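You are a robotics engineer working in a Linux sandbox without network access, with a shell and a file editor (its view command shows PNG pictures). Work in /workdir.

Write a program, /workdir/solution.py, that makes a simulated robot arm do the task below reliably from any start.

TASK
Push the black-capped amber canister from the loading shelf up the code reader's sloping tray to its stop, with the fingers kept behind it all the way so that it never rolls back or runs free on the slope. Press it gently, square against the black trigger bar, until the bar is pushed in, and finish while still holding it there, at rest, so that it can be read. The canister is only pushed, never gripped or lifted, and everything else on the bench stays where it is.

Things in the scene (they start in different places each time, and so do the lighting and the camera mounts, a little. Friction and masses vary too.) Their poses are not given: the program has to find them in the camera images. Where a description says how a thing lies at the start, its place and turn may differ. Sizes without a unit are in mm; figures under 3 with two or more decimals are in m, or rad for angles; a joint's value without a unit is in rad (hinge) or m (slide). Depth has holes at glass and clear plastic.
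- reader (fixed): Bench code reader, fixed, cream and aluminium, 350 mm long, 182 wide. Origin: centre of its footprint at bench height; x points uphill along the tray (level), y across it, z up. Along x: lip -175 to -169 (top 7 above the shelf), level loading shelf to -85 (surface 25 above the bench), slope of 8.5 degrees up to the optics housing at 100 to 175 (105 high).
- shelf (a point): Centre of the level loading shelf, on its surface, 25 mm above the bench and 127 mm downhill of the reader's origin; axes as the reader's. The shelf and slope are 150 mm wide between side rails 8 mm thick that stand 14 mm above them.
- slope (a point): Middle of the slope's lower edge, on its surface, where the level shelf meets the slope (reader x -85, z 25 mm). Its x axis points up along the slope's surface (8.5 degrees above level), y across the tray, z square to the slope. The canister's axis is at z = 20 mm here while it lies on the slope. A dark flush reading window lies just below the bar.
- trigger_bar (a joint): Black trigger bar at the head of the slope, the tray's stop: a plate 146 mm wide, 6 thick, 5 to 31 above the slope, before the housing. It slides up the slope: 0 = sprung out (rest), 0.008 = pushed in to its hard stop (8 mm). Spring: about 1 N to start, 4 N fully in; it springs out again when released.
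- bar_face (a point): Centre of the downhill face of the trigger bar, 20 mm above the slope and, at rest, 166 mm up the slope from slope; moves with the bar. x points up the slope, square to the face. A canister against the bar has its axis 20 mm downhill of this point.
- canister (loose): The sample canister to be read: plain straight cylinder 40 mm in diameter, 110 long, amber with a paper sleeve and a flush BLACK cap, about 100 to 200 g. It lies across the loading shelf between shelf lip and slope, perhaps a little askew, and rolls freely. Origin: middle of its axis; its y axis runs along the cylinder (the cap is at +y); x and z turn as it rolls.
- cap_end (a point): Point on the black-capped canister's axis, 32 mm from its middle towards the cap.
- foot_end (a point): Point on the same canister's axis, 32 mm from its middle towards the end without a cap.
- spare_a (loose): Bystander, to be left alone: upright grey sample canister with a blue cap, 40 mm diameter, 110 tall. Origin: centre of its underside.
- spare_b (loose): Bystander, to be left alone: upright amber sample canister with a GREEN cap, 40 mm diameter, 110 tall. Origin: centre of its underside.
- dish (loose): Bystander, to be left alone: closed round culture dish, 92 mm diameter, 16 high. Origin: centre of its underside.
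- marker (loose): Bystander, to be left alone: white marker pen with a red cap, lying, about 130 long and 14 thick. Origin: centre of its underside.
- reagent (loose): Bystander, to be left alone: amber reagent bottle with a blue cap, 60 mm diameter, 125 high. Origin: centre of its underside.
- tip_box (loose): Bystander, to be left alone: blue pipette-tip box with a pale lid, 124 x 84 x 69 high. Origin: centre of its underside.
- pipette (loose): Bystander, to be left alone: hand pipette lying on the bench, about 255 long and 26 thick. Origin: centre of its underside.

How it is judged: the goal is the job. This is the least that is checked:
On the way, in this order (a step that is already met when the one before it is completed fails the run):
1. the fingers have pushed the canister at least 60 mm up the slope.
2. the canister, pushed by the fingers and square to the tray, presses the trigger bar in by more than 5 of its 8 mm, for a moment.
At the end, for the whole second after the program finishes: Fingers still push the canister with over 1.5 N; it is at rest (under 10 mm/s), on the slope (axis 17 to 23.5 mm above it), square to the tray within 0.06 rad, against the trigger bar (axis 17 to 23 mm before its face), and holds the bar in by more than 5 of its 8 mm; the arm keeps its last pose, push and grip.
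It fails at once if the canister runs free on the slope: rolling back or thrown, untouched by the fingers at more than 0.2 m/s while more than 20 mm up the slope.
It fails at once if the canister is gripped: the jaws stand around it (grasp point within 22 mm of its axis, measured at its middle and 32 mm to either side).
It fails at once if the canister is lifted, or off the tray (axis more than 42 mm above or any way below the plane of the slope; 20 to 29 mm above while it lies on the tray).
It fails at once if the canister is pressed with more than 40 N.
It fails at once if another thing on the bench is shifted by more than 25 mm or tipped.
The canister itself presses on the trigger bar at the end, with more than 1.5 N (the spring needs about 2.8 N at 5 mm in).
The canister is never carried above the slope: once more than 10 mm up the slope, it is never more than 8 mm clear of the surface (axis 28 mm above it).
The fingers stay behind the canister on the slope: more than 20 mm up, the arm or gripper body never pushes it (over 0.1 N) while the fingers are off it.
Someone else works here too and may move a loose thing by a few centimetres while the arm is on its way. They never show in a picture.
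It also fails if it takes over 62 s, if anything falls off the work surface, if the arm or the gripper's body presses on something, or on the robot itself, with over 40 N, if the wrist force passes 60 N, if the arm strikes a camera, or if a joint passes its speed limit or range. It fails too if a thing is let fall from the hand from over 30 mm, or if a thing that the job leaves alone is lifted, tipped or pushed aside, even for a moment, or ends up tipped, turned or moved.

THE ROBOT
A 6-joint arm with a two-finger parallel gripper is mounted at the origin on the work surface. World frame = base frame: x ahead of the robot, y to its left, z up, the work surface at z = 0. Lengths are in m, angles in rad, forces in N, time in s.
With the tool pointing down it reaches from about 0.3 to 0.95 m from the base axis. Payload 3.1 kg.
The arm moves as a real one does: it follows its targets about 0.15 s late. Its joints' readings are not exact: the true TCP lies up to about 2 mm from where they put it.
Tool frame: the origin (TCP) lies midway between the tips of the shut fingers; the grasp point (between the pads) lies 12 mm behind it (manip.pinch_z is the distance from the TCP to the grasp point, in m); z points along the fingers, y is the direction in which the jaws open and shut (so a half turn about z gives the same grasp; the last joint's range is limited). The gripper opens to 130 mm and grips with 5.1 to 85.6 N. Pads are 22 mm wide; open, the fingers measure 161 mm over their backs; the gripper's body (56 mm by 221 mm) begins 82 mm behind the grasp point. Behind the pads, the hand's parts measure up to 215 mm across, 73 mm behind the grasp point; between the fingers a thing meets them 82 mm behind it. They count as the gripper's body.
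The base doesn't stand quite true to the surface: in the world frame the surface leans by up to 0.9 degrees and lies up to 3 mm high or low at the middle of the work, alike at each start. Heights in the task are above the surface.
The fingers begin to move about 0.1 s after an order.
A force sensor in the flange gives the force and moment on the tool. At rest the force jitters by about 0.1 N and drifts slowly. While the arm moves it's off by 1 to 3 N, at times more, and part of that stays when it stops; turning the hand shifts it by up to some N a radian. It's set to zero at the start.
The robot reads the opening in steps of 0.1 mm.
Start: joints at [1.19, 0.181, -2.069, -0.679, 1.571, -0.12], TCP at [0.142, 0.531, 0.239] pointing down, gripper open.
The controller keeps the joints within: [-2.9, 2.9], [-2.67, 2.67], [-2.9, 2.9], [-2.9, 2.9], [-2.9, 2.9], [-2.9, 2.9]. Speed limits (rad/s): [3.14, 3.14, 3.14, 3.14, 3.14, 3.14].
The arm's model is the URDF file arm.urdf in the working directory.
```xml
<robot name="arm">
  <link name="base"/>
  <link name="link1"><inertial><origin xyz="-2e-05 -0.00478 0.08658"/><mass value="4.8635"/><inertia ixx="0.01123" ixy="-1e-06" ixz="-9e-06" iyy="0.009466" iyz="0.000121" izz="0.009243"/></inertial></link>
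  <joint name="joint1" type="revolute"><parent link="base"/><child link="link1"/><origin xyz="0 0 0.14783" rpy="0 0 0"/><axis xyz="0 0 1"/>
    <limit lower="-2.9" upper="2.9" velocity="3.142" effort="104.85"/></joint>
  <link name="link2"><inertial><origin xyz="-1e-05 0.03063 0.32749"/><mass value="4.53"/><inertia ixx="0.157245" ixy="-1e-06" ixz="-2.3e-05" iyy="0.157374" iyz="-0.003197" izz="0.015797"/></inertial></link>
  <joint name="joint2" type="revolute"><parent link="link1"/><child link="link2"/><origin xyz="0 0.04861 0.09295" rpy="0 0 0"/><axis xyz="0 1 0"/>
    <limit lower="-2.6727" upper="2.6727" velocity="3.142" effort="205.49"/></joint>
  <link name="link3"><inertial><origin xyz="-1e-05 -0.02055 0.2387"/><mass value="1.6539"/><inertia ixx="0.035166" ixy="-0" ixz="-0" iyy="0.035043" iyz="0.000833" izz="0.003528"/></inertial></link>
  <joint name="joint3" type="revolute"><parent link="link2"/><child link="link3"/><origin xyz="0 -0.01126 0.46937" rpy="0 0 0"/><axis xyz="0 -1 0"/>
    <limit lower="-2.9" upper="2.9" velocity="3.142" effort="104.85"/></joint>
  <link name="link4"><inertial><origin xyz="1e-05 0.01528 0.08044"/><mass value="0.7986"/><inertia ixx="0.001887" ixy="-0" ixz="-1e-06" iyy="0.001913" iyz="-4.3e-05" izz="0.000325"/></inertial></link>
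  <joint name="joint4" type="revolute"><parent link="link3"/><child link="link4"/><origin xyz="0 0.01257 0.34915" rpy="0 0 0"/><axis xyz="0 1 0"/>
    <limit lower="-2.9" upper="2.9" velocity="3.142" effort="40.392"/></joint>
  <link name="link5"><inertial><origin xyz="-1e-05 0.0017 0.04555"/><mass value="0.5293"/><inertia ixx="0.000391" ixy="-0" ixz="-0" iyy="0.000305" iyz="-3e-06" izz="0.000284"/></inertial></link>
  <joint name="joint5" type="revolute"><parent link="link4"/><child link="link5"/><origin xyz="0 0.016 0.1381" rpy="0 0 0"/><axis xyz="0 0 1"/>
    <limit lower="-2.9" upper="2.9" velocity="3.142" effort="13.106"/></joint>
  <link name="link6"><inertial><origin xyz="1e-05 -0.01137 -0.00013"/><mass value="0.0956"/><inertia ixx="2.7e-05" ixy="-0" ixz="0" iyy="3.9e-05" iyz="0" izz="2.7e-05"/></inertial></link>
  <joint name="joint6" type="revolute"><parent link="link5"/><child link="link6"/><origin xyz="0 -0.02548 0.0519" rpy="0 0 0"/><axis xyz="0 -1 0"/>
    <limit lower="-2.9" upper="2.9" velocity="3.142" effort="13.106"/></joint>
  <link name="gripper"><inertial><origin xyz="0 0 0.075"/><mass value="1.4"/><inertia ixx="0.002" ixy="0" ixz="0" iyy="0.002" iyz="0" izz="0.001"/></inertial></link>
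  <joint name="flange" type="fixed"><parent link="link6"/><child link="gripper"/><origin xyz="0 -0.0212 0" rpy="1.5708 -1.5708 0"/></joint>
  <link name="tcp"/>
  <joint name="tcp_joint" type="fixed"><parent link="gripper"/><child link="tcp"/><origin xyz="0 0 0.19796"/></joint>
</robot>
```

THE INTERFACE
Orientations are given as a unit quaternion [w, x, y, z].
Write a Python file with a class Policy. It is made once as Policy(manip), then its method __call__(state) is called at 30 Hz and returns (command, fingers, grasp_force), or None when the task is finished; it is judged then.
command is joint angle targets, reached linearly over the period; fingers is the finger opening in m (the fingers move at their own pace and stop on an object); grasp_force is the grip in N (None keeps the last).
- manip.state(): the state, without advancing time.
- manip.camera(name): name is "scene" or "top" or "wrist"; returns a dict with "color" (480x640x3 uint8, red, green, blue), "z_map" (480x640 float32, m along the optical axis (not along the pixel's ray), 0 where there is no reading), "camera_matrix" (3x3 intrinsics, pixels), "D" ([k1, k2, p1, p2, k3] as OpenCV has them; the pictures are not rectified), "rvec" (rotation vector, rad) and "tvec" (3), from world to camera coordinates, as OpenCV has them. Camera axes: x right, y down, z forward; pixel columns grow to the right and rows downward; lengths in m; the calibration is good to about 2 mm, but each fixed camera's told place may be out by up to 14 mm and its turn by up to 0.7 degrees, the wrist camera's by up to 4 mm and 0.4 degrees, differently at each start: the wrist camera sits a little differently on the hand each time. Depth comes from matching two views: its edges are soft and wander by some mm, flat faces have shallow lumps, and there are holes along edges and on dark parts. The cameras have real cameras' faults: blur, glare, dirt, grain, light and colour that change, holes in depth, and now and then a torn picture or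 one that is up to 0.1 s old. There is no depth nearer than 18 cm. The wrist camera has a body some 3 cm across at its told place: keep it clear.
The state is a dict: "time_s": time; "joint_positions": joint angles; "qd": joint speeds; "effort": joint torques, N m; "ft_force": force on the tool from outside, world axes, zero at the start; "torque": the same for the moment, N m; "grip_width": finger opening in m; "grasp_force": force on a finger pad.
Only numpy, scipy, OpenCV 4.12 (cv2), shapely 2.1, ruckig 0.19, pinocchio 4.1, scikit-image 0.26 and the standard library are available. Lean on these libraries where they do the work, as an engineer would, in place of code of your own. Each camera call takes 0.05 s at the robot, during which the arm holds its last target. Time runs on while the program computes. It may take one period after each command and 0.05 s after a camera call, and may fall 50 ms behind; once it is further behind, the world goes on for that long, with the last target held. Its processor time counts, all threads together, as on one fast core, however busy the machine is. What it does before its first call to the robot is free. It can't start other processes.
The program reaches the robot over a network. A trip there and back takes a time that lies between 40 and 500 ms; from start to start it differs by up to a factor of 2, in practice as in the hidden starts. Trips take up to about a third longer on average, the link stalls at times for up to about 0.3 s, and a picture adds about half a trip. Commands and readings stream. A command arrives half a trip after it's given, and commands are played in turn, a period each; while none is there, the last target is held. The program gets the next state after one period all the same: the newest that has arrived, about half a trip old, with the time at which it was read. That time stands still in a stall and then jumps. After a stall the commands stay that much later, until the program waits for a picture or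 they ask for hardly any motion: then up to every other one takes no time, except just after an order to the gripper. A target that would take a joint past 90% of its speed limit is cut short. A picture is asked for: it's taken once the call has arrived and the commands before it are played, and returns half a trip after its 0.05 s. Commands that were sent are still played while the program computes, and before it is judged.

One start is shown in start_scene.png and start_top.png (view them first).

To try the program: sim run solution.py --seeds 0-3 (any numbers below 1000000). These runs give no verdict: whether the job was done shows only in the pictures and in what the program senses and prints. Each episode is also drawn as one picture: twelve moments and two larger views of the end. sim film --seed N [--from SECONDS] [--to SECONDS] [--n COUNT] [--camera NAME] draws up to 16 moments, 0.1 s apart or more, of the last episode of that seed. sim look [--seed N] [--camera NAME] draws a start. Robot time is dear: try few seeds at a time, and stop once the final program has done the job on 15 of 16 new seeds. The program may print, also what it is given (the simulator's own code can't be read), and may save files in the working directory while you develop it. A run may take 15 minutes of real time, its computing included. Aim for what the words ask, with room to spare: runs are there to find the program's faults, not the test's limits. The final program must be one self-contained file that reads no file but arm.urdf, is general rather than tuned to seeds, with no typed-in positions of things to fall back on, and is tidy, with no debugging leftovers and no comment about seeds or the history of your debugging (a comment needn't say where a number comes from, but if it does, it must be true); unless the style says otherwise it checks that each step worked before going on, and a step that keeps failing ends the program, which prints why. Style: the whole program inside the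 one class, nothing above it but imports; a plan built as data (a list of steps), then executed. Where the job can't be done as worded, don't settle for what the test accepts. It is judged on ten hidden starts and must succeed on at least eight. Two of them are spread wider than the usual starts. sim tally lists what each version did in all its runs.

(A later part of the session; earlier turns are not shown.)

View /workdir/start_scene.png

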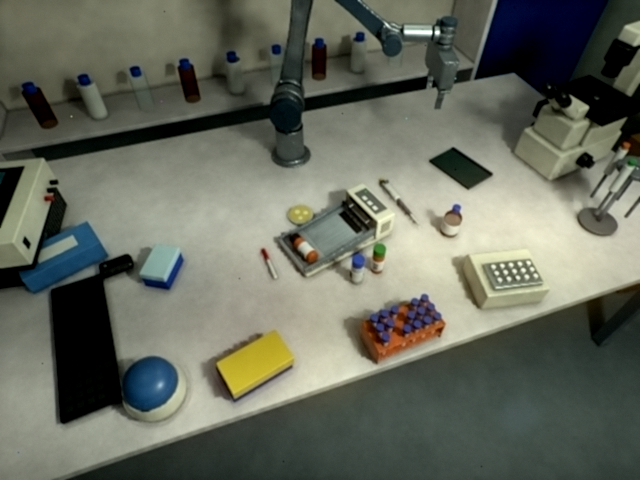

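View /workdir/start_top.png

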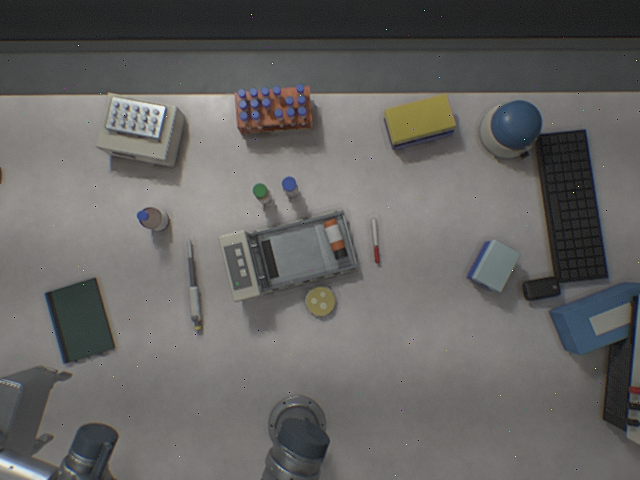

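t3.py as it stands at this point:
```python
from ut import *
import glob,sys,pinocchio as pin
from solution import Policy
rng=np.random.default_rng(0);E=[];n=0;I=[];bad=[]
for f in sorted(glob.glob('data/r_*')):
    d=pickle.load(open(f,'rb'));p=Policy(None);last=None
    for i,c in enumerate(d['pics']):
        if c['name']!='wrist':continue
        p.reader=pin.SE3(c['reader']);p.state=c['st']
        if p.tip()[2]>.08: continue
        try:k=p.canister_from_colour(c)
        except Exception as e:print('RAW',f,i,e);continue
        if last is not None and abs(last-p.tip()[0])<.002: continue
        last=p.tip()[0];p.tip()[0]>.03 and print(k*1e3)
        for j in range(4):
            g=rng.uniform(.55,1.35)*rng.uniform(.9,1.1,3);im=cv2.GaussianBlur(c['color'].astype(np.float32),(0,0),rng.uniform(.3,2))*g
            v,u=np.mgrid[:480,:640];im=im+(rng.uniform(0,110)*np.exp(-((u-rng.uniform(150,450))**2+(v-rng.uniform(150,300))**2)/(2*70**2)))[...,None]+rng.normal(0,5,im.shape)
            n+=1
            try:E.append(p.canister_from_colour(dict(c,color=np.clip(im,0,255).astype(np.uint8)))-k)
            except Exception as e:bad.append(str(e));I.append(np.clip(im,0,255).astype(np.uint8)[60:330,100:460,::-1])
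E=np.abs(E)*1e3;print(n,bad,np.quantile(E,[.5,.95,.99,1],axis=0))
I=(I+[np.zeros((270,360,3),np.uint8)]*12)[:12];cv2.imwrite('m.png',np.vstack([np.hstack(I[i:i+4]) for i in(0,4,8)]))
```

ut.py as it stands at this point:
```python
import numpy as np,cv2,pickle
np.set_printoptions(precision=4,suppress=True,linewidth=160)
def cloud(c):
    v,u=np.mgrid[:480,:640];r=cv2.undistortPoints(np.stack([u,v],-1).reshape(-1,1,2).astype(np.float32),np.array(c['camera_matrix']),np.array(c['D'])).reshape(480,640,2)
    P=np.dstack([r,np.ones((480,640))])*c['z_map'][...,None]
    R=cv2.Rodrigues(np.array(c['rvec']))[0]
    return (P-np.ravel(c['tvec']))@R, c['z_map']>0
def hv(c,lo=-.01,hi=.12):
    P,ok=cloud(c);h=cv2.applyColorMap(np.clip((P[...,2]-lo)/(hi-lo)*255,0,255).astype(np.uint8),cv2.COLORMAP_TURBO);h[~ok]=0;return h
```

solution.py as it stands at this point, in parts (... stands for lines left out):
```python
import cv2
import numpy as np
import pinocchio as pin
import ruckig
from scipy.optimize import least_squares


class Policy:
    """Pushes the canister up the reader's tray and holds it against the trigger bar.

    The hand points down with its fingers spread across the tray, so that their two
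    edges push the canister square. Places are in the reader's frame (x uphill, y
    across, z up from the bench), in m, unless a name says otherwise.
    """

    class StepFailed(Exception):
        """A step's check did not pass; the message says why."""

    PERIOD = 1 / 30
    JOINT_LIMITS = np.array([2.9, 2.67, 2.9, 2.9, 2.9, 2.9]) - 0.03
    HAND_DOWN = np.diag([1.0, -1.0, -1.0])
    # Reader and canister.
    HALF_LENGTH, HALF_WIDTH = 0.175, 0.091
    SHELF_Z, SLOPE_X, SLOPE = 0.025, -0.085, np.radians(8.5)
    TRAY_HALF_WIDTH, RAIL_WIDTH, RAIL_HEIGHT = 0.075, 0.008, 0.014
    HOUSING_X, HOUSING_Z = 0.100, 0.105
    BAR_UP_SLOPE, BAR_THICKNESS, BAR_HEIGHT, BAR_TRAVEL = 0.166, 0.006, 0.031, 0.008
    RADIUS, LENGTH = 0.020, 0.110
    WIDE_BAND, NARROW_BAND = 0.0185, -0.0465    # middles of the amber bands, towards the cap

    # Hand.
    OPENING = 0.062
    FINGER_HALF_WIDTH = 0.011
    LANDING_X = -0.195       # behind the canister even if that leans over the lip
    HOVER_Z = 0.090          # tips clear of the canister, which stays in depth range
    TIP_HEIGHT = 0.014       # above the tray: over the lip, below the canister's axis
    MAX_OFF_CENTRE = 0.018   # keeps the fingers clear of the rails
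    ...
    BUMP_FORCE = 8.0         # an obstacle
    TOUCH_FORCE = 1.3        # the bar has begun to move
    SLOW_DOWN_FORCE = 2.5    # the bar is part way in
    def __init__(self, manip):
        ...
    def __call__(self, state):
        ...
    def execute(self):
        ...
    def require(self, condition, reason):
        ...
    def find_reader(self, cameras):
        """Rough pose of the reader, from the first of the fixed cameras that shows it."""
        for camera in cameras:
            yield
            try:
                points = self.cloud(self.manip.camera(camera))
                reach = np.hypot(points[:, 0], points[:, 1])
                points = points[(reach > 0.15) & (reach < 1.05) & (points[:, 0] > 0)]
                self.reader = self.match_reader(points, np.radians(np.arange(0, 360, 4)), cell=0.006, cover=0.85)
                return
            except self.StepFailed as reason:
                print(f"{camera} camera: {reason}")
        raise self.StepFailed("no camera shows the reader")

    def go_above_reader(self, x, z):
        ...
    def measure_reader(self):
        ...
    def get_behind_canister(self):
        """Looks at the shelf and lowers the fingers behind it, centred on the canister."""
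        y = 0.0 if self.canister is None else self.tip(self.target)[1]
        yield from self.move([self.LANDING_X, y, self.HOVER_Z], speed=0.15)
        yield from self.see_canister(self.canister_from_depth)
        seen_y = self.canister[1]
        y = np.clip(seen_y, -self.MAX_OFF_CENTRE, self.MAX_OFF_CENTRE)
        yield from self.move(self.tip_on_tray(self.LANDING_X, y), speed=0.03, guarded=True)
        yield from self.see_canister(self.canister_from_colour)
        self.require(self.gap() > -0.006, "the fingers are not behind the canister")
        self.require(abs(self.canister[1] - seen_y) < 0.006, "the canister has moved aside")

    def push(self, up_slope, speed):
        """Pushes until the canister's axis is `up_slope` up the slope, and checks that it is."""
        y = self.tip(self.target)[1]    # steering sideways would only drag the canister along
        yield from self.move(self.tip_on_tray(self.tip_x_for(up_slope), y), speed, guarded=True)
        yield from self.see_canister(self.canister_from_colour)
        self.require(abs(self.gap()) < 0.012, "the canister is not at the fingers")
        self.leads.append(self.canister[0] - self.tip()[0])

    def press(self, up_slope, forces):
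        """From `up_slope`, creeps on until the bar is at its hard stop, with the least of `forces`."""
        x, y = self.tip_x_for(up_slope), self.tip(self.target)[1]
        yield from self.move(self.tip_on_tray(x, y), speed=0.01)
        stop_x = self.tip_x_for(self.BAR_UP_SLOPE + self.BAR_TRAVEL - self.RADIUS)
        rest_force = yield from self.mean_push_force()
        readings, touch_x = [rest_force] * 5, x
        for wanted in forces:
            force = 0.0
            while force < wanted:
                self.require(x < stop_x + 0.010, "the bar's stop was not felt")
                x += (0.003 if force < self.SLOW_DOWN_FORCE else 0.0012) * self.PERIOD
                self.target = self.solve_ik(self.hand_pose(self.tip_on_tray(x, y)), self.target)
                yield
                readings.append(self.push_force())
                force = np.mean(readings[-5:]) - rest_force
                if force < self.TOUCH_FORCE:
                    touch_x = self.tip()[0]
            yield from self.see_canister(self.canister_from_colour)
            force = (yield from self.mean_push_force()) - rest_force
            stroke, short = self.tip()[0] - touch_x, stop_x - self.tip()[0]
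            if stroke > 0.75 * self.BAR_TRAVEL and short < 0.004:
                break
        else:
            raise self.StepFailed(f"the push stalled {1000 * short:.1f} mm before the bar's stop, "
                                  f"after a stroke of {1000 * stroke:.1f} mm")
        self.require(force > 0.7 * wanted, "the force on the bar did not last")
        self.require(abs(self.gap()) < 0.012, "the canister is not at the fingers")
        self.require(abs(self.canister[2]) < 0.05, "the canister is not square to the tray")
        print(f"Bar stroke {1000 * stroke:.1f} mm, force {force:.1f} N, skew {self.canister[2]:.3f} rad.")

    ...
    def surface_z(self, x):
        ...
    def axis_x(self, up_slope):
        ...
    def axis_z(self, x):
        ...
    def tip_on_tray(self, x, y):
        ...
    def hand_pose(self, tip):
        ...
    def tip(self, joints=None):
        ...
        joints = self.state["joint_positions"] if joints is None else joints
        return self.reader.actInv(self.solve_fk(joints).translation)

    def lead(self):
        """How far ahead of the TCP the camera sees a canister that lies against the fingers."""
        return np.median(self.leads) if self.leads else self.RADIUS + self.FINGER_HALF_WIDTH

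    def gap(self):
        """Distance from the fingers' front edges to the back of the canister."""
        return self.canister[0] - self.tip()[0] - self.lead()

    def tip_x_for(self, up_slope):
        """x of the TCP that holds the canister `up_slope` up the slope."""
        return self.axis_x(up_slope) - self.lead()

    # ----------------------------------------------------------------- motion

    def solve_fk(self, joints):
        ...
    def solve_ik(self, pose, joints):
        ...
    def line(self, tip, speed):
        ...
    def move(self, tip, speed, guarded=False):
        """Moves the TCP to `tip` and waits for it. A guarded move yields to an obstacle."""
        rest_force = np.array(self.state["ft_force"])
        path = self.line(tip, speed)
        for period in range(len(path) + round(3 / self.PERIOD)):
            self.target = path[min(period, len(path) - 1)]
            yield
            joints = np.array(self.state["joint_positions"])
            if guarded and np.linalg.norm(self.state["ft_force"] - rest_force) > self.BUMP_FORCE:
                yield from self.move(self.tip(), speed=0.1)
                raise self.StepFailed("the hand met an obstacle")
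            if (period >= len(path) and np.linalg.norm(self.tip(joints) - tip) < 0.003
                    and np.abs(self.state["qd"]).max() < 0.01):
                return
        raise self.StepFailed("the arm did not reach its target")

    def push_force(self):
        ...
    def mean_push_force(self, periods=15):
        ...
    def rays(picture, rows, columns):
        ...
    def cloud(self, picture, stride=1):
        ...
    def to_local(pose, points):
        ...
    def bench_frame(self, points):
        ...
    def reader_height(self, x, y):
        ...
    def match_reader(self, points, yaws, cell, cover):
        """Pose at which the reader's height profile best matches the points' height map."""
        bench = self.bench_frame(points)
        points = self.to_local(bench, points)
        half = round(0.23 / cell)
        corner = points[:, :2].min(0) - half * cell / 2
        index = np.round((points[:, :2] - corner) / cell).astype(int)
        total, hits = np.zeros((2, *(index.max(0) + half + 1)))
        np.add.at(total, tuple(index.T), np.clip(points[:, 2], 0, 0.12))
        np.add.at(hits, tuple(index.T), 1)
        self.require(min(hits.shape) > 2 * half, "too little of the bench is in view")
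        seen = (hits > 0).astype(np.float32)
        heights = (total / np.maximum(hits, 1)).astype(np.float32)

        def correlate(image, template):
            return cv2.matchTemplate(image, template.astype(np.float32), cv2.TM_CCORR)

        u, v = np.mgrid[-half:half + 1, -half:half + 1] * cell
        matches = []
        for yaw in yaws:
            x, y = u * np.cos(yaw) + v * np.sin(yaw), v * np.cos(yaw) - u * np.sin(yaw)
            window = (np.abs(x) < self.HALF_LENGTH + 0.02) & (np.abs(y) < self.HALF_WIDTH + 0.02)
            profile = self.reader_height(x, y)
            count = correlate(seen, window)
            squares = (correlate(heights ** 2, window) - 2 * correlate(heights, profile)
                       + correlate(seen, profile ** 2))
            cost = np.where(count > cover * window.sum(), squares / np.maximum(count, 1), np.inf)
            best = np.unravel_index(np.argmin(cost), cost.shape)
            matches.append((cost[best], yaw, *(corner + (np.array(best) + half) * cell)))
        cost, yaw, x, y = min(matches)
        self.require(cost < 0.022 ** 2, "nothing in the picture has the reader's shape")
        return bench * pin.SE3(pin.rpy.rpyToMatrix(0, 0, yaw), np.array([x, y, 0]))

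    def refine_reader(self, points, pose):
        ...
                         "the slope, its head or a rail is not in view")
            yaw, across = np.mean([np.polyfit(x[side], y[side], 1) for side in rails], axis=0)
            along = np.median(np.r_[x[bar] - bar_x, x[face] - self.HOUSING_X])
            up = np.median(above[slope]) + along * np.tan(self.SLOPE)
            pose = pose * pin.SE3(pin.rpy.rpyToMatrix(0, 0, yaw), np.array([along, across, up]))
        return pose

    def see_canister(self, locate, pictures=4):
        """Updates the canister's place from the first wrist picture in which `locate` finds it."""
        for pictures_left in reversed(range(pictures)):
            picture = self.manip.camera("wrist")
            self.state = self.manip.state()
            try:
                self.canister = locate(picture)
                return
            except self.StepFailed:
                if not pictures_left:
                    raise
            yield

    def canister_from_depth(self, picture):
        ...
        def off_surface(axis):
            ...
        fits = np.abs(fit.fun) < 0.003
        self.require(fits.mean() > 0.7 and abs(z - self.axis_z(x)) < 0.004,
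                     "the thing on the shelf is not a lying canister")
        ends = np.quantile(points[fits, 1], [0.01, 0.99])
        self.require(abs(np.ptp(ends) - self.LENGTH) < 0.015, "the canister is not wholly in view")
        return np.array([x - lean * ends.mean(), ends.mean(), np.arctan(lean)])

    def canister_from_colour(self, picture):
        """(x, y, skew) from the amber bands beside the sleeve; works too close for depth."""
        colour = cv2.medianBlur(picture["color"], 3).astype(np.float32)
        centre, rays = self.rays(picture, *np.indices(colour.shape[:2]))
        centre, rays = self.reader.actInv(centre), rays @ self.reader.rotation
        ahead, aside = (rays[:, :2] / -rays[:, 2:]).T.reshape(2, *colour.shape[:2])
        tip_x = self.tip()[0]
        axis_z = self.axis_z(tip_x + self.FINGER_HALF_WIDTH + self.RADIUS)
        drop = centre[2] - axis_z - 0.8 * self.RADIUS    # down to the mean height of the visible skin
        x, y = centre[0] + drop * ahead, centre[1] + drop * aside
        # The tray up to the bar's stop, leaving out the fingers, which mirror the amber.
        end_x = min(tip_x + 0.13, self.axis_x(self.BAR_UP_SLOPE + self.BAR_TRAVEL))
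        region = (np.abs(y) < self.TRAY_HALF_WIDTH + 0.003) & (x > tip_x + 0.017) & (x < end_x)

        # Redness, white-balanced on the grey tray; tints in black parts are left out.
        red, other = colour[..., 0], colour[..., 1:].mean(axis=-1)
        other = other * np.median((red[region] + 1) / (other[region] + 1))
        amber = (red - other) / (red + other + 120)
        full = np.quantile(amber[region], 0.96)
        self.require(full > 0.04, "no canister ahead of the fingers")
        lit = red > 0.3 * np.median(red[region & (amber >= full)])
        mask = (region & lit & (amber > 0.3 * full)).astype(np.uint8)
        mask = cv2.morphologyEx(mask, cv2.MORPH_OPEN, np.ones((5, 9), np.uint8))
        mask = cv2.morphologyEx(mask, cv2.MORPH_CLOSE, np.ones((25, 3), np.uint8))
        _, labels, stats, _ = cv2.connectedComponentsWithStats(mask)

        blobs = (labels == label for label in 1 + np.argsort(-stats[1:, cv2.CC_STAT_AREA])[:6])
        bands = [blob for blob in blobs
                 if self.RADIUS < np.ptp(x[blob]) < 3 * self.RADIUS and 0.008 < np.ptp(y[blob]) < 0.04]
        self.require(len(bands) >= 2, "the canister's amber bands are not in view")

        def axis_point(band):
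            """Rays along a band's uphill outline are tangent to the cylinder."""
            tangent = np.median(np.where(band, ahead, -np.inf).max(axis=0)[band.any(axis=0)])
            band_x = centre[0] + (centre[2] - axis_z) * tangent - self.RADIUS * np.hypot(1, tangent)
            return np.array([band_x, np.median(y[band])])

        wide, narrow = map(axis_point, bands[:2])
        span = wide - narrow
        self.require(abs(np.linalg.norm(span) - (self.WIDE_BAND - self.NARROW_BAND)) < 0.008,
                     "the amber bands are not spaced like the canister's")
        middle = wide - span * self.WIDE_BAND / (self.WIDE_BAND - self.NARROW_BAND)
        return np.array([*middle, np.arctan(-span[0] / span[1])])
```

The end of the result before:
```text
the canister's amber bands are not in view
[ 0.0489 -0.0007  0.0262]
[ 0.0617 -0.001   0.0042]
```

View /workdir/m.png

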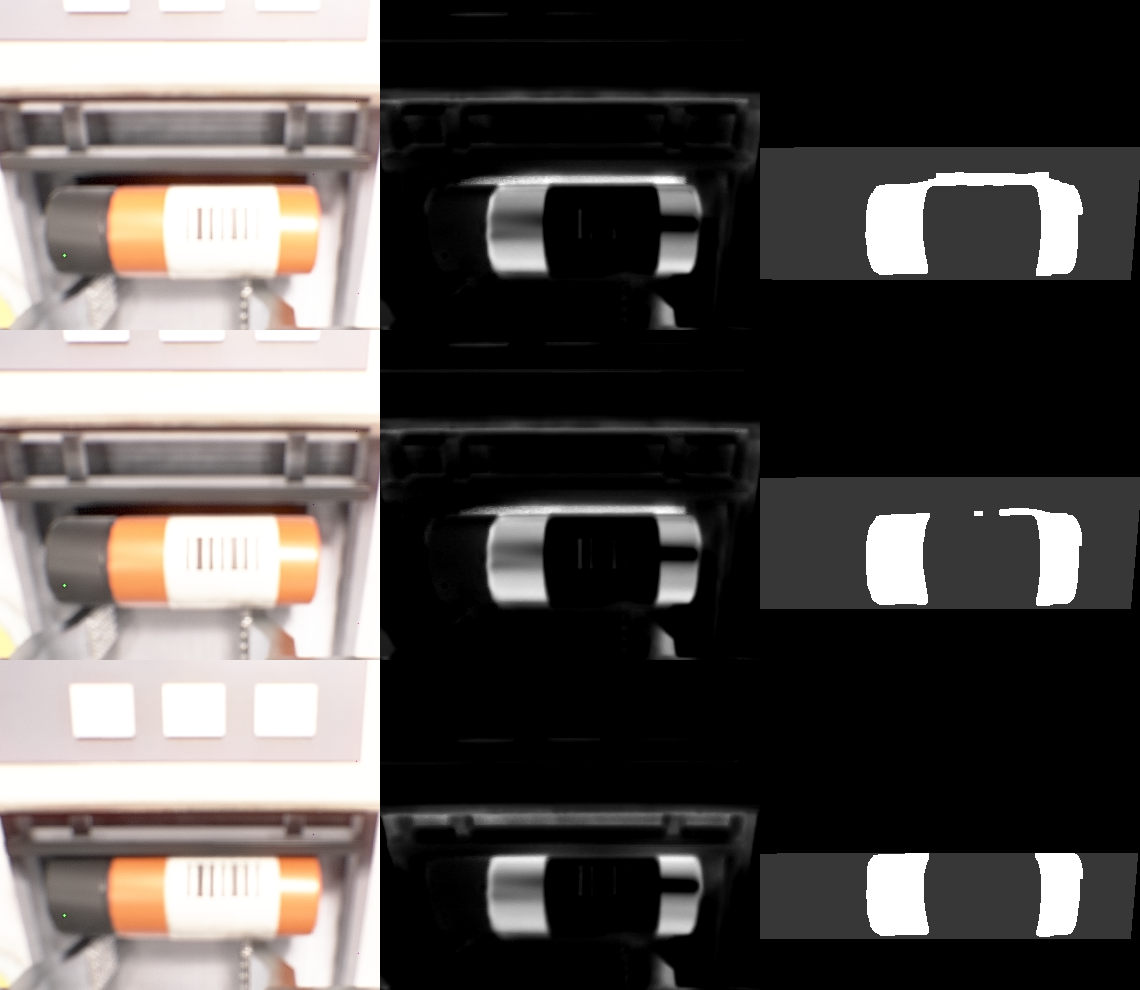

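```bash
cd /workdir; python - <<'E'
s=open('solution.py').read()
def rep(a,b):
    global s
    assert a in s,a
    s=s.replace(a,b)
rep("np.ones((5, 9), np.uint8)","np.ones((17, 9), np.uint8)")
rep("red[region & (amber >= full)]","red[region & (amber > 0.5 * full)]")
rep("self.axis_x(self.BAR_UP_SLOPE + self.BAR_TRAVEL))","self.axis_x(self.BAR_UP_SLOPE + self.BAR_TRAVEL + self.BAR_THICKNESS))")
rep("# The tray up to the bar's stop, leaving","# The tray as far as the bar goes, leaving")
rep("short < 0.004","short < 0.003")
rep('''        self.require(len(bands) >= 2''','''        self.require(len(bands) >= 2''')
rep('''            joints = np.array(self.state["joint_positions"])
            if guarded''','''            if guarded''')
rep("self.tip(joints) - tip","self.tip() - tip")
rep('''points' height map."""
        bench''','''points' height map.

        `cell` is the map's grid size and `cover` the share of the reader that must be seen.
        """
        bench''')
rep("""                self.reader = self.match_reader(points, np.radians(np.arange(0, 360, 4)), cell=0.006, cover=0.85)
""","""                yaws = np.radians(np.arange(0, 360, 4))
                self.reader = self.match_reader(points, yaws, cell=0.006, cover=0.85)
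""")
rep("""Places are in the reader's frame (x uphill, y
    across, z up from the bench), in m, unless a name says otherwise.""","""Places are in the reader's frame (x uphill, y
    across, z up from the bench), in m, unless noted otherwise.""")
open('solution.py','w').write(s)
E
python t3.py
```

```text
[61.3274 -2.6771  4.0071]
[60.476  -1.5334 -2.6883]
[ 60.8924 -12.6976  -1.5596]
[ 61.1515   4.3527 -22.3486]
[61.4937  0.5978 -1.5552]
[ 62.2927 -10.2853   5.2642]
[61.308  11.0159 -1.906 ]
[61.9515  5.706  -3.6109]
[62.4599 -4.4534 -9.8529]
[60.7304 -4.8422 -8.8497]
[61.871  -0.9021 11.0591]
256 ["the canister's amber bands are not in view", "the canister's amber bands are not in view", "the canister's amber bands are not in view", "the canister's amber bands are not in view", "the canister's amber bands are not in view", "the canister's amber bands are not in view"] [[  0.1938   0.05     6.2208]
 [  1.0402   0.2701  27.4301]
 [  2.1365  14.3191  57.1924]
 [  8.6007  28.3556 295.2732]]
```

```bash
cd /workdir; sim run solution.py --seeds 100-107
```

```text
seed 100: ran (32.41 s, 0.56 s of it while the program computed)
  peaks (forces smoothed over 0.04 s; joint_speed as a share of its limit): {'wrist_N': 7.85, 'joint_speed': 0.25}
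  printed:
    Bar stroke 6.5 mm, force 6.3 N, skew -0.021 rad.
    Done: the canister is held against the bar.
seed 101: ran (33.93 s, 0.66 s of it while the program computed)
  peaks (forces smoothed over 0.04 s; joint_speed as a share of its limit): {'wrist_N': 7.68, 'joint_speed': 0.31}
  printed:
    Bar stroke 8.5 mm, force 6.7 N, skew 0.005 rad.
    Done: the canister is held against the bar.
seed 102: ran (47.85 s, 0.66 s of it while the program computed)
  peaks (forces smoothed over 0.04 s; joint_speed as a share of its limit): {'wrist_N': 6.62, 'joint_speed': 0.28}
  printed:
    press the bar in: try 1 of 2 failed: the canister's amber bands are not in view
    press the bar in: try 2 of 2 failed: the canister's amber bands are not in view
    Stopped, holding the pose: could not press the bar in.
seed 103: ran (33.0 s, 0.64 s of it while the program computed)
  peaks (forces smoothed over 0.04 s; joint_speed as a share of its limit): {'wrist_N': 8.16, 'joint_speed': 0.34}
  printed:
    Bar stroke 6.6 mm, force 6.9 N, skew -0.002 rad.
    Done: the canister is held against the bar.
seed 104: ran (44.84 s, 0.64 s of it while the program computed)
  peaks (forces smoothed over 0.04 s; joint_speed as a share of its limit): {'wrist_N': 7.96, 'joint_speed': 0.27}
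  printed:
    press the bar in: try 1 of 2 failed: the canister is not square to the tray
    press the bar in: try 2 of 2 failed: the canister is not square to the tray
    Stopped, holding the pose: could not press the bar in.
seed 105: ran (35.23 s, 0.65 s of it while the program computed)
  peaks (forces smoothed over 0.04 s; joint_speed as a share of its limit): {'wrist_N': 7.37, 'joint_speed': 0.29}
  printed:
    Bar stroke 8.5 mm, force 6.9 N, skew 0.005 rad.
    Done: the canister is held against the bar.
seed 106: ran (32.77 s, 0.58 s of it while the program computed)
  peaks (forces smoothed over 0.04 s; joint_speed as a share of its limit): {'wrist_N': 7.38, 'joint_speed': 0.28}
  printed:
    Bar stroke 6.1 mm, force 6.9 N, skew -0.008 rad.
    Done: the canister is held against the bar.
seed 107: ran (32.58 s, 0.63 s of it while the program computed)
  peaks (forces smoothed over 0.04 s; joint_speed as a share of its limit): {'wrist_N': 7.71, 'joint_speed': 0.36}
  printed:
    Bar stroke 8.2 mm, force 7.2 N, skew -0.016 rad.
    Done: the canister is held against the bar.
seed 100 drawn, picture: /workdir/pics/film_26_100.png
seed 101 drawn, picture: /workdir/pics/film_26_101.png
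seed 102 drawn, picture: /workdir/pics/film_26_102.png
seed 103 drawn, picture: /workdir/pics/film_26_103.png
seed 104 drawn, picture: /workdir/pics/film_26_104.png
seed 105 drawn, picture: /workdir/pics/film_26_105.png
seed 106 drawn, picture: /workdir/pics/film_26_106.png
seed 107 drawn, picture: /workdir/pics/film_26_107.png
8 run
```

```bash
cd /workdir; sh mkdev.sh; for s in 102 104 106; do sim run dev.py --seeds $s; done; cat > t5.py <<'E'
from ut import *
import glob,pinocchio as pin
OUT=[]
s=open('solution.py').read().replace("        _, labels, stats","        OUT.append(np.hstack([picture['color'][100:330,100:480,::-1],cv2.cvtColor(np.clip(amber/full*200,0,255).astype(np.uint8),8)[100:330,100:480],cv2.cvtColor((mask*200+region*55).astype(np.uint8),8)[100:330,100:480]]))\n        _, labels, stats")
exec(s)
im=np.full((900,1140,3),255,np.uint8)
for k,f in enumerate(sorted(glob.glob('data/r_*'))[-3:]):
  d=pickle.load(open(f,'rb'));p=Policy(None)
  for c in (d['pics'][7],d['pics'][-1]):
    p.reader=pin.SE3(c['reader']);p.state=c['st']
    try:print(p.canister_from_colour(c))
    except Exception as e:print(e)
  L=d['log'];L=L[(L[:,4]>.01)&(L[:,6]<.08)]
  cv2.polylines(im,[np.c_[(L[:,4]-.01)*35000,300*k+250+L[:,7]*25].astype(np.int32)],False,(0,0,200))
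  cv2.line(im,(0,300*k+250),(1140,300*k+250),(0,0,0))
for x in range(0,1140,35):im[:,x]=np.minimum(im[:,x],220)
cv2.imwrite('m.png',np.vstack(OUT));cv2.imwrite('m0.png',im)
E
python t5.py
```

View /workdir/m.png

View /workdir/m0.png

```text
seed 102: ran (47.54 s, 0.85 s of it while the program computed)
  peaks (forces smoothed over 0.04 s; joint_speed as a share of its limit): {'wrist_N': 6.72, 'joint_speed': 0.28}
  printed:
    depth 7.4 [-122.6    2.4   13.6]
    colour 10.2 [-123.2    2.3    4.4] tip [-195.     2.4   39.1] gap 40.8
    colour 15.9 [-72.9   0.8 -16. ] tip [-104.2    2.4   39. ] gap 0.2
    colour 19.0 [-14.4   0.5 -14.9] tip [-45.    2.4  45. ] gap -0.4
    colour 22.4 [ 45.2   0.8 -56.4] tip [16.6  2.5 54.1] gap -2.4
    press the bar in: try 1 of 2 failed: the canister's amber bands are not in view
    press the bar in: try 2 of 2 failed: the canister's amber bands are not in view
    Stopped, holding the pose: could not press the bar in.
    data/r_1799222594_5612_0638.pkl yaw [-0.011 -0.004  1.444]
seed 102 drawn, picture: /workdir/pics/film_27_102.png
1 run
seed 104: ran (44.74 s, 0.7 s of it while the program computed)
  peaks (forces smoothed over 0.04 s; joint_speed as a share of its limit): {'wrist_N': 7.96, 'joint_speed': 0.27}
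  printed:
    depth 6.9 [-127.6    7.1  -21.2]
    colour 9.8 [-129.     6.7  -33.8] tip [-195.     7.1   39. ] gap 35.0
    colour 15.4 [-78.4   5.7 -88.6] tip [-104.2    7.1   39.1] gap -5.2
    colour 18.6 [-13.6   5.6 -53.3] tip [-39.6   7.1  45.8] gap -5.0
    colour 21.8 [  46.4    5.7 -111.7] tip [21.6  7.1 54.9] gap -6.1
    colour 30.5 [  59.5    5.6 -107.2] tip [37.1  7.1 57.3] gap -8.6
    press the bar in: try 1 of 2 failed: the canister is not square to the tray
    colour 42.7 [ 59.6   5.3 -99.1] tip [37.2  7.1 57.2] gap -8.6
    press the bar in: try 2 of 2 failed: the canister is not square to the tray
    Stopped, holding the pose: could not press the bar in.
    data/r_1799222632_5223_0015.pkl yaw [-0.01  -0.007  1.318]
seed 104 drawn, picture: /workdir/pics/film_28_104.png
1 run
seed 106: ran (33.07 s, 0.53 s of it while the program computed)
  peaks (forces smoothed over 0.04 s; joint_speed as a share of its limit): {'wrist_N': 7.26, 'joint_speed': 0.28}
  printed:
    depth 7.0 [-117.6   -6.7  -73.5]
    colour 9.7 [-118.9   -7.4  -70.9] tip [-194.9   -6.6   39. ] gap 45.0
    colour 15.2 [-73.7  -7.4  -0.6] tip [-104.2   -6.7   38.9] gap -0.5
    colour 18.2 [-13.9  -7.5  -0.7] tip [-44.3  -6.8  45.1] gap -0.6
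    colour 21.5 [48.2 -7.2 -7.4] tip [17.1 -6.6 54.2] gap 0.2
    colour 31.1 [61.9 -7.4 -7.9] tip [34.7 -6.7 57. ] gap -3.8
    Bar stroke 6.1 mm, force 6.7 N, skew -0.008 rad.
    Done: the canister is held against the bar.
    data/r_1799222663_6057_0032.pkl yaw [-0.004 -0.004  1.554]
seed 106 drawn, picture: /workdir/pics/film_29_106.png
1 run
[ 0.0452  0.0008 -0.0564]
the canister's amber bands are not in view
[ 0.0464  0.0057 -0.1118]
[ 0.0596  0.0053 -0.0991]
[ 0.0482 -0.0072 -0.0074]
[ 0.0619 -0.0074 -0.0079]
```

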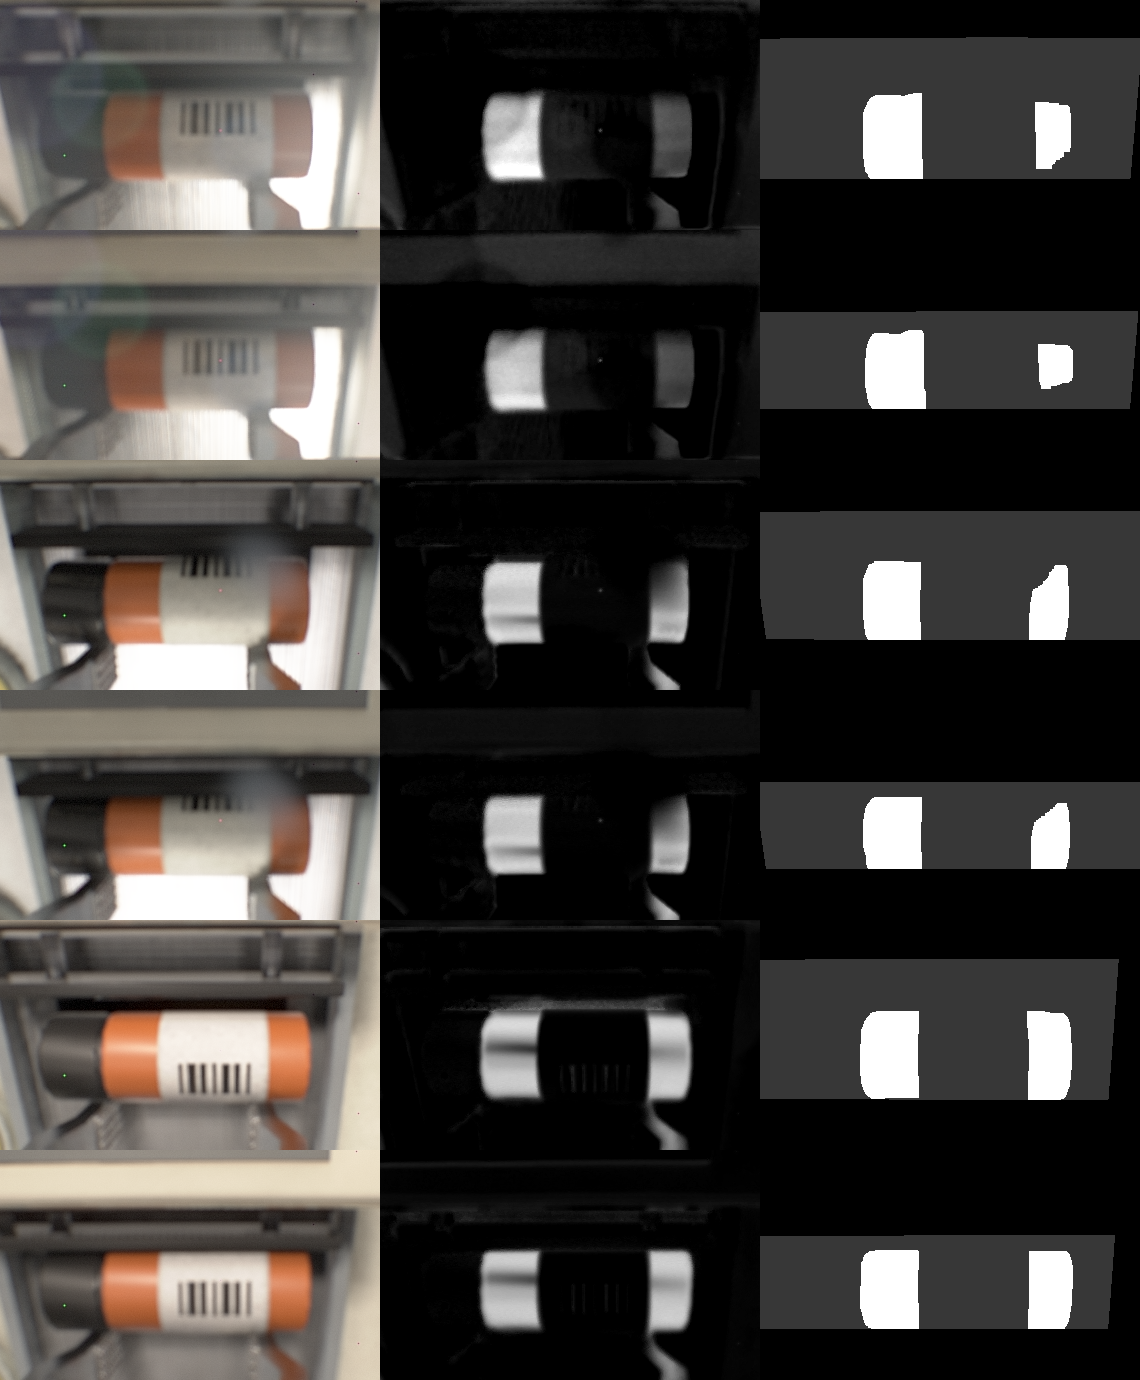

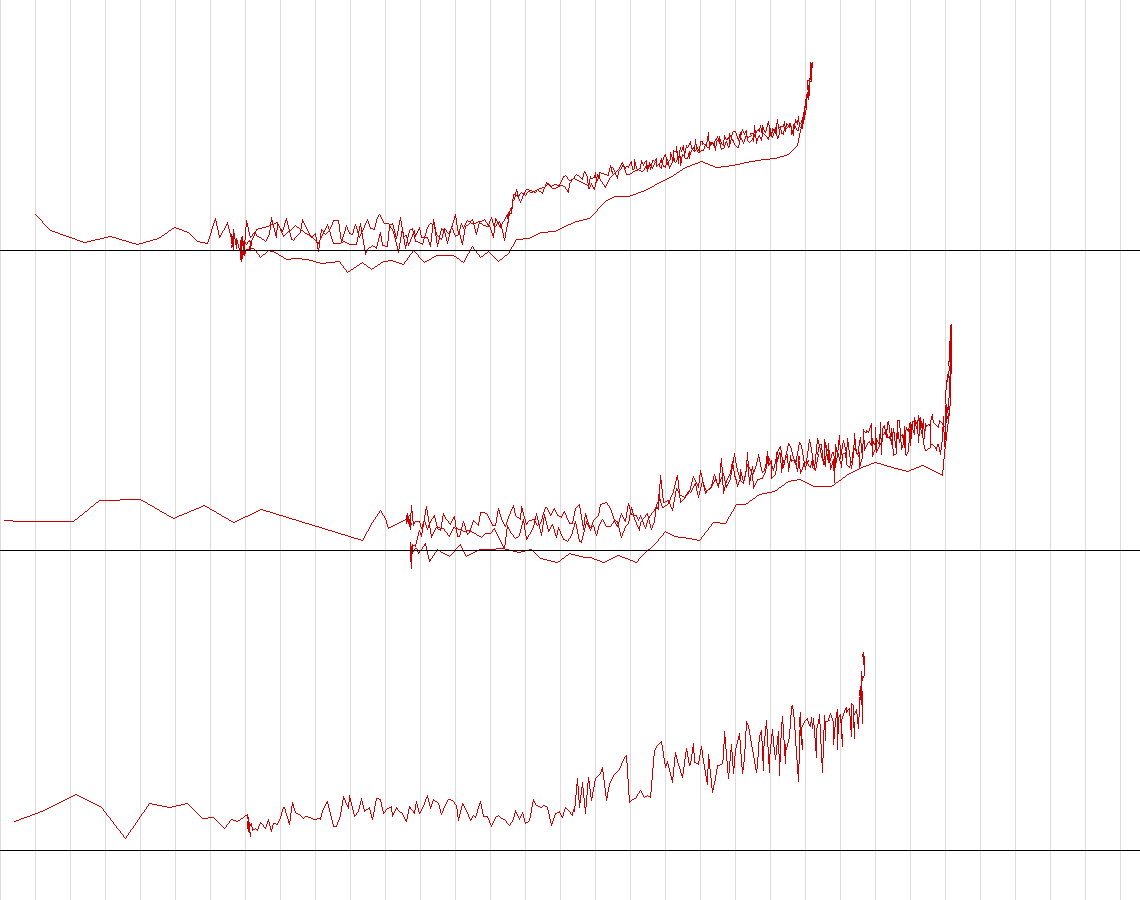

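```bash
cd /workdir; python - <<'E'
s=open('solution.py').read()
def rep(a,b):
    global s
    assert a in s,a
    s=s.replace(a,b)
s=s[:s.index("    def canister_from_colour")]+'''    def canister_from_colour(self, picture, expected):
        """(x, y, skew) near `expected` at which the amber bands fit best; needs no depth."""
        colour = cv2.blur(picture["color"], (3, 3))[::3, ::3].astype(float)
        centre, rays = self.rays(picture, *(3 * np.indices(colour.shape[:2])))
        centre, rays = self.reader.actInv(centre), rays @ self.reader.rotation
        rays /= -rays[:, 2:]
        x, y, _ = (centre + rays * (centre[2] - self.axis_z(expected[0]) - self.RADIUS)).T
        near = ((np.abs(x - expected[0]) < self.RADIUS + 0.015) & (np.abs(y - expected[1]) < 0.07)
                & (x > self.tip()[0] + 0.017))    # not the fingers, which mirror the amber
        self.require(near.sum() > 500, "the canister's place is out of view")
        rays, colour = rays[near], colour.reshape(-1, 3)[near]

        red, other = colour[:, 0], colour[:, 1:].mean(axis=1)
        other *= np.median((red + 1) / (other + 1))    # white balance: most of the view is grey
        amber = np.maximum(red - other, 0) / (red + other + 200)
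        self.require(amber.std() > 0.005, "no amber in view")

        def mismatch(place, cap_side):
            bands = self.draw_bands(centre, rays, place, cap_side)
            design = np.c_[bands, np.ones(len(rays))]
            return (design @ nnls(design, amber)[0] - amber) / (amber.std() * np.sqrt(len(amber)))

        leeway = np.array([0.015, 0.012, 0.3])
        fits = [least_squares(lambda step: mismatch(expected + step * leeway, cap_side), np.zeros(3),
                              bounds=(-1, 1), diff_step=1e-3, xtol=1e-3) for cap_side in (1, -1)]
        fit = min(fits, key=lambda result: result.cost)
        self.require(np.sum(fit.fun ** 2) < 0.5 and np.abs(fit.x).max() < 0.95,
                     "the canister is not where it should be")
        return expected + fit.x * leeway

    def draw_bands(self, centre, rays, place, cap_side):
        """For each ray (of unit drop), how far it sees each amber band of a canister at `place`."""
        x, y, skew = place
        turn = pin.rpy.rpyToMatrix(0, 0, skew)
        back, along, height = (centre - [x, y, self.axis_z(x)]) @ turn
        ahead, aside, _ = (rays @ turn).T
        stretch = np.hypot(1, ahead)
        miss = np.abs(back + height * ahead) / stretch
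        drop = ((height - back * ahead) / stretch - np.sqrt(np.maximum(self.RADIUS ** 2 - miss ** 2, 0))) / stretch
        station = cap_side * (along + drop * aside)
        return np.column_stack([expit((self.RADIUS - miss) / self.BLUR) * expit((station - start) / self.BLUR)
                                * expit((end - station) / self.BLUR) for start, end in self.AMBER_BANDS])
'''
rep("import least_squares\n","import least_squares, nnls\nfrom scipy.special import expit\n")
rep("    WIDE_BAND, NARROW_BAND = 0.0185, -0.0465    # middles of the amber bands, towards the cap\n","    AMBER_BANDS = ((-0.055, -0.038), (0.007, 0.030))    # along the axis, towards the cap\n    BLUR = 0.0007            # softness of the bands' edges in a picture\n")
rep("def see_canister(self, locate, pictures=4):","def see_canister(self, expected=None, pictures=4):")
rep('''"""Updates the canister's place from the first wrist picture in which `locate` finds it."""''','''"""Updates the canister's place: by depth, or by colour if there is an `expected` place."""''')
rep("                self.canister = locate(picture)\n","                self.canister = (self.canister_from_depth(picture) if expected is None\n                                 else self.canister_from_colour(picture, expected))\n")
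rep("self.see_canister(self.canister_from_depth)","self.see_canister()")
rep('''        yield from self.see_canister(self.canister_from_colour)
        self.require(self.gap() > -0.006, "the fingers are not behind the canister")
''','''        yield from self.see_canister(expected=self.canister)
''')
rep('''        yield from self.see_canister(self.canister_from_colour)
        self.require(abs(self.gap()) < 0.012, "the canister is not at the fingers")
''','''        yield from self.see_canister(expected=self.at_fingers())
''')
rep("            yield from self.see_canister(self.canister_from_colour)\n","            yield from self.see_canister(expected=self.at_fingers())\n")
rep('''        self.require(abs(self.gap()) < 0.012, "the canister is not at the fingers")\n''','')
i=s.index("    def gap(self)");j=s.index("    def tip_x_for")
s=s[:i]+'''    def at_fingers(self):
        """(x, y, skew) of a canister that lies square against the fingers."""
        return np.array([self.tip()[0] + self.lead(), self.canister[1], 0])

'''+s[j:]
rep("readings, touch_x = [rest_force] * 5, x","readings, touch_x = [rest_force] * 5, np.inf")
rep('''                if force < self.TOUCH_FORCE:
                    touch_x = self.tip()[0]
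''','''                if force > self.TOUCH_FORCE:
                    touch_x = min(touch_x, self.tip()[0])
''')
rep("stroke > 0.75 * self.BAR_TRAVEL","stroke > 0.7 * self.BAR_TRAVEL")
open('solution.py','w').write(s)
s=open('mkdev.sh').read().replace("def canister_from_colour(s, p)","def canister_from_colour(s, p, e)").replace("canister_from_colour(p)","canister_from_colour(p, e)")
open('mkdev.sh','w').write(s)
E
cat > t3.py <<'E'
from ut import *
import glob,sys,time,pinocchio as pin
from multiprocessing import Pool
exec(open('solution.py').read().replace("        self.require(np.sum(fit.fun","        self.q=np.sum(fit.fun**2)\n        self.require(np.sum(fit.fun"))
def run(f):
    rng=np.random.default_rng(0);E=[];bad=0;out=f[-13:-4];neg=0;T=0;Q=[]
    d=pickle.load(open(f,'rb'));p=Policy(None);last=None
    for i,c in enumerate(d['pics']):
        if c['name']!='wrist':continue
        p.reader=pin.SE3(c['reader']);p.state=c['st'];t=p.tip();p.canister=c['can']
        if t[2]>.08 or(last is not None and abs(last-t[0])<.002): continue
        last=t[0];ex=c['can'] if t[0]<-.15 else p.at_fingers()
        try:t0=time.process_time();k=p.canister_from_colour(c,ex);T=max(T,time.process_time()-t0)
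        except Exception as e:out+=' | FAIL %s'%e;continue
        out+=' | %5.1f %5.1f %4.0f q%.2f'%(*((k-ex)*1e3),p.q)
        for j in range(4):
            g=rng.uniform(.55,1.35)*rng.uniform(.9,1.1,3);im=cv2.GaussianBlur(c['color'].astype(np.float32),(0,0),rng.uniform(.3,2))*g
            v,u=np.mgrid[:480,:640];blob=lambda s:np.exp(-((u-rng.uniform(180,420))**2+(v-rng.uniform(170,290))**2)/(2*s**2))[...,None]
            a=.9*blob(rng.uniform(15,30));im=im*(1-a)+a*110
            im=im+rng.uniform(0,110)*blob(70)+rng.normal(0,5,im.shape)
            try:E.append(p.canister_from_colour(dict(c,color=np.clip(im,0,255).astype(np.uint8)),ex+rng.uniform(-1,1,3)*[.004,.004,.03])-k)
            except Exception as e:bad+=1
        for sh in([.03,0,0],[0,.02,0]):
            try:p.canister_from_colour(c,k+sh);neg+=1
            except Exception:pass
    return out,E,bad,neg,T
R=Pool(4).map(run,sorted(glob.glob('data/r_*')))
for r in R:print(r[0])
E=np.abs(sum((r[1] for r in R),[]))*1e3;print(len(E),'missed',sum(r[2] for r in R),'false accept',sum(r[3] for r in R),'cpu',max(r[4] for r in R),np.quantile(E,[.5,.95,.99,1],axis=0))
E
OMP_NUM_THREADS=1 OPENBLAS_NUM_THREADS=1 python t3.py
```

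```text
5856_0123 |   0.3  -0.5   -1 q0.07 |  -1.3   0.2   -1 q0.05
6200_0057 |   0.7   0.0   -7 q0.10 |  -4.0   0.6   -2 q0.06 |  -4.3   0.6   -2 q0.06
5831_0276 |   0.2  -0.2  -12 q0.08 |  -1.3  -0.4   -3 q0.07 |  -1.4  -0.1   -9 q0.08 |  -0.2   0.1  -19 q0.08 |  -4.0  -0.3    1 q0.06
5856_0123 |   0.3  -0.5   -1 q0.07 |  -1.2   0.3   -1 q0.05 |  -1.0   0.2   -1 q0.06 |   0.1   0.1   -8 q0.05 |  -4.8   0.3   -2 q0.04
5831_0475 |   0.1   0.1   -3 q0.09 |  -1.4  -4.2   -4 q0.07 |  -1.6  -3.7    2 q0.09 |   0.6  -3.4  -16 q0.11
4802_0252 |  -0.4  -0.5   -3 q0.06 |  -2.0  -2.9    0 q0.07 |  -1.3  -2.5   -0 q0.07 |  -1.5  -2.2  -11 q0.04 |  -4.3  -0.4    3 q0.03
5055_0964 |   0.1   0.2   -2 q0.08 |  -6.3  -2.3  -13 q0.05 |  -6.3  -1.9  -13 q0.05 |  -5.7  -1.8  -23 q0.04 |  -9.0   0.1  -29 q0.04
5057_0402 |   0.0  -0.4   -1 q0.08 |  -4.4  -0.6   -6 q0.03 |  -4.4  -0.5   -8 q0.03 |  -3.8  -0.3   -6 q0.04 |  -7.1  -0.1   -4 q0.02
5345_0693 |  -0.1  -0.6   -5 q0.08 |  -1.9  -1.8   -2 q0.07 |  -2.1   0.4   -4 q0.09 |  -1.1   0.3  -23 q0.07 |  -5.0   0.0   -1 q0.04
5897_0863 |   0.1  -0.1   -8 q0.08 |  -3.3   0.8    2 q0.04 |  -3.4   0.0    1 q0.05 |  -2.5  -0.1   -8 q0.04 |  -6.0  -0.0   -3 q0.02
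5346_1161 |   0.0   0.7   -5 q0.07 |   0.8  -1.7   -2 q0.05 |   0.6  -0.3    2 q0.05 |   1.0  -0.3    5 q0.06 |  -2.8  -0.3   -6 q0.05
6118_0736 |  -0.4   0.5   -8 q0.07 |  -3.6  -2.4    0 q0.05 |  -3.7   0.2   -2 q0.05 |  -4.1   0.2  -12 q0.04 |  -6.0  -0.1   -4 q0.03
5309_0796 |  -0.5  -0.6   -7 q0.07 |  -4.4   1.3   -7 q0.05 |  -4.7   0.6   -3 q0.06 |  -4.0   0.5  -12 q0.06 |  -7.2   0.4   -4 q0.05
4537_0597 |  -0.4  -0.0   -3 q0.15 |   3.1  -3.4    1 q0.16 |   3.1   0.1    4 q0.18 |   6.1   0.1   -5 q0.41 |   1.9  -0.4   11 q0.32
5612_0638 |  -0.1  -0.1   -6 q0.06 |  -0.3  -1.8   32 q0.07 |  -0.1  -0.7   21 q0.08 |  -1.5  -0.2   36 q0.07 |  -5.5  -0.8   35 q0.08
5223_0015 |  -0.2  -0.1    3 q0.13 |  -5.5  -0.5  -28 q0.09 |  -5.5   0.5  -28 q0.09 |  -4.9   0.5  -30 q0.09 |  -8.0   0.7  -53 q0.08
6057_0032 |  -0.2  -0.3   -0 q0.09 |  -0.0   0.4   -2 q0.08 |  -0.7   0.3   11 q0.08 |   1.3   0.7  -14 q0.10 |  -3.6   0.1   -2 q0.07
313 missed 3 false accept 10 cpu 0.06100526699999986 [[  0.3471   0.136    7.3198]
 [  1.6021   0.6324  58.817 ]
 [  2.2614   1.0474  79.5703]
 [  2.5462   1.3675 134.531 ]]
```

```bash
cd /workdir; python - <<'E'
s=open('solution.py').read()
def rep(a,b):
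    global s
    assert a in s,a
    s=s.replace(a,b)
rep('''        amber = np.maximum(red - other, 0) / (red + other + 200)
''','''        amber = np.maximum(red - other, 0) / (red + other + 200)
        amber *= np.minimum(red / np.median(red), 1) ** 2    # black parts can have a red fringe
''')
rep('''        def mismatch(place, cap_side):
            bands = self.draw_bands(centre, rays, place, cap_side)
            design = np.c_[bands, np.ones(len(rays))]
''','''        # Glare and dirt dim a band unevenly, so its two sides get strengths of their own.
        uphill = np.clip(0.5 + (x[near] - expected[0]) / (2.5 * self.RADIUS), 0, 1)[:, None]

        def mismatch(place, cap_side):
            bands = self.draw_bands(centre, rays, place, cap_side)
            design = np.c_[bands * uphill, bands * (1 - uphill), np.ones(len(rays))]
''')
open('solution.py','w').write(s)
E
OMP_NUM_THREADS=1 OPENBLAS_NUM_THREADS=1 python t3.py
```

```text
5856_0123 |  -0.9  -0.5    4 q0.08 |  -1.8   0.2    3 q0.05
6200_0057 |  -0.7   0.1   -5 q0.09 |  -4.5   0.6   -1 q0.06 |  -4.6   0.5   -0 q0.06
5831_0276 |  -1.9  -0.1  -13 q0.07 |  -2.3  -0.5   -6 q0.07 |  -2.5  -0.1  -10 q0.07 |  -2.2  -0.0   -5 q0.07 |   3.0  -0.6   -1 q0.14
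5856_0123 |  -0.9  -0.5    4 q0.08 |  -1.8   0.2    3 q0.05 |  -1.7   0.1    3 q0.05 |  -1.0   0.1   -1 q0.05 |  -5.5   0.3    1 q0.04
5831_0475 |  -1.3   0.2  -11 q0.10 |  -2.1  -4.3   -6 q0.08 |  -2.4  -3.8   -5 q0.09 |  -1.4  -3.4  -10 q0.10
4802_0252 |  -0.7  -0.6  -11 q0.07 |   1.2  -3.1   -0 q0.06 |   1.2  -2.7    3 q0.07 |  -3.1  -2.3  -12 q0.04 |  -5.9  -0.4   -2 q0.04
5055_0964 |  -1.3   0.0    8 q0.09 |  -4.4  -2.7   86 q0.09 |  -7.0  -2.0    6 q0.06 |  -6.9  -1.9   -3 q0.04 |   1.0  -0.4   -8 q0.12
5057_0402 |  -1.3  -0.4   -4 q0.10 |  -4.8  -0.6   -4 q0.04 |  -4.8  -0.5   -6 q0.05 |  -4.2  -0.4   -8 q0.04 |  -7.4  -0.1   -5 q0.02
5345_0693 |  -1.6  -0.7   11 q0.09 |  -2.7  -1.9   -4 q0.07 |  -3.5   0.5   -5 q0.07 |  -3.4   0.3   -3 q0.06 |  -4.5  -0.3  112 q0.09
5897_0863 |  -1.5  -0.3   -3 q0.09 |  -3.6   0.7    4 q0.04 |  -3.8  -0.1    2 q0.06 |  -3.4  -0.1   -1 q0.04 |  -6.6  -0.1   -1 q0.02
5346_1161 |  -1.4   0.9    4 q0.07 |   0.1  -1.6   13 q0.06 |   0.1  -0.2   15 q0.06 |   0.0  -0.2   12 q0.05 |  -3.6  -0.1   -3 q0.04
6118_0736 |  -0.4   0.7    7 q0.09 |  -4.1  -2.1   -2 q0.05 |  -4.3   0.4    4 q0.05 |  -4.7   0.4   -6 q0.03 |  -0.0  -0.3  -26 q0.12
5309_0796 |  -1.5  -0.6   -1 q0.08 |  -4.5   1.1    1 q0.06 |  -4.9   0.4    3 q0.07 |  -5.0   0.4   -3 q0.06 |  -9.0   0.3    0 q0.04
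4537_0597 |   1.0  -0.3   69 q0.16 |   5.7  -3.6   -6 q0.13 |   5.9  -0.1   -7 q0.15 |   4.7  -0.0   -3 q0.22 |   0.1  -0.5   65 q0.25
5612_0638 |  -0.6  -0.2   -5 q0.07 |   0.9  -2.0  -21 q0.06 |   0.7  -0.8  -33 q0.07 |  -2.9  -0.3   17 q0.07 |  -0.2  -1.2  -67 q0.10
5223_0015 |  -2.7   0.1  -18 q0.09 |  -3.1  -1.3   67 q0.09 |  -0.0  -0.1   16 q0.11 |  -4.2  -0.1   94 q0.09 |  -9.4   0.4   -0 q0.06
6057_0032 |  -1.6  -0.2   -1 q0.11 |  -1.2   0.4   -3 q0.09 |  -1.5   0.3   -1 q0.10 |  -0.1   0.7   -8 q0.10 |  -4.3   0.1   -4 q0.06
315 missed 1 false accept 10 cpu 0.09976010699999982 [[  0.4329   0.1916  11.6593]
 [  4.699    0.7533  86.4792]
 [  9.6923   1.1085 125.6013]
 [ 11.6482   1.7189 153.6022]]
```

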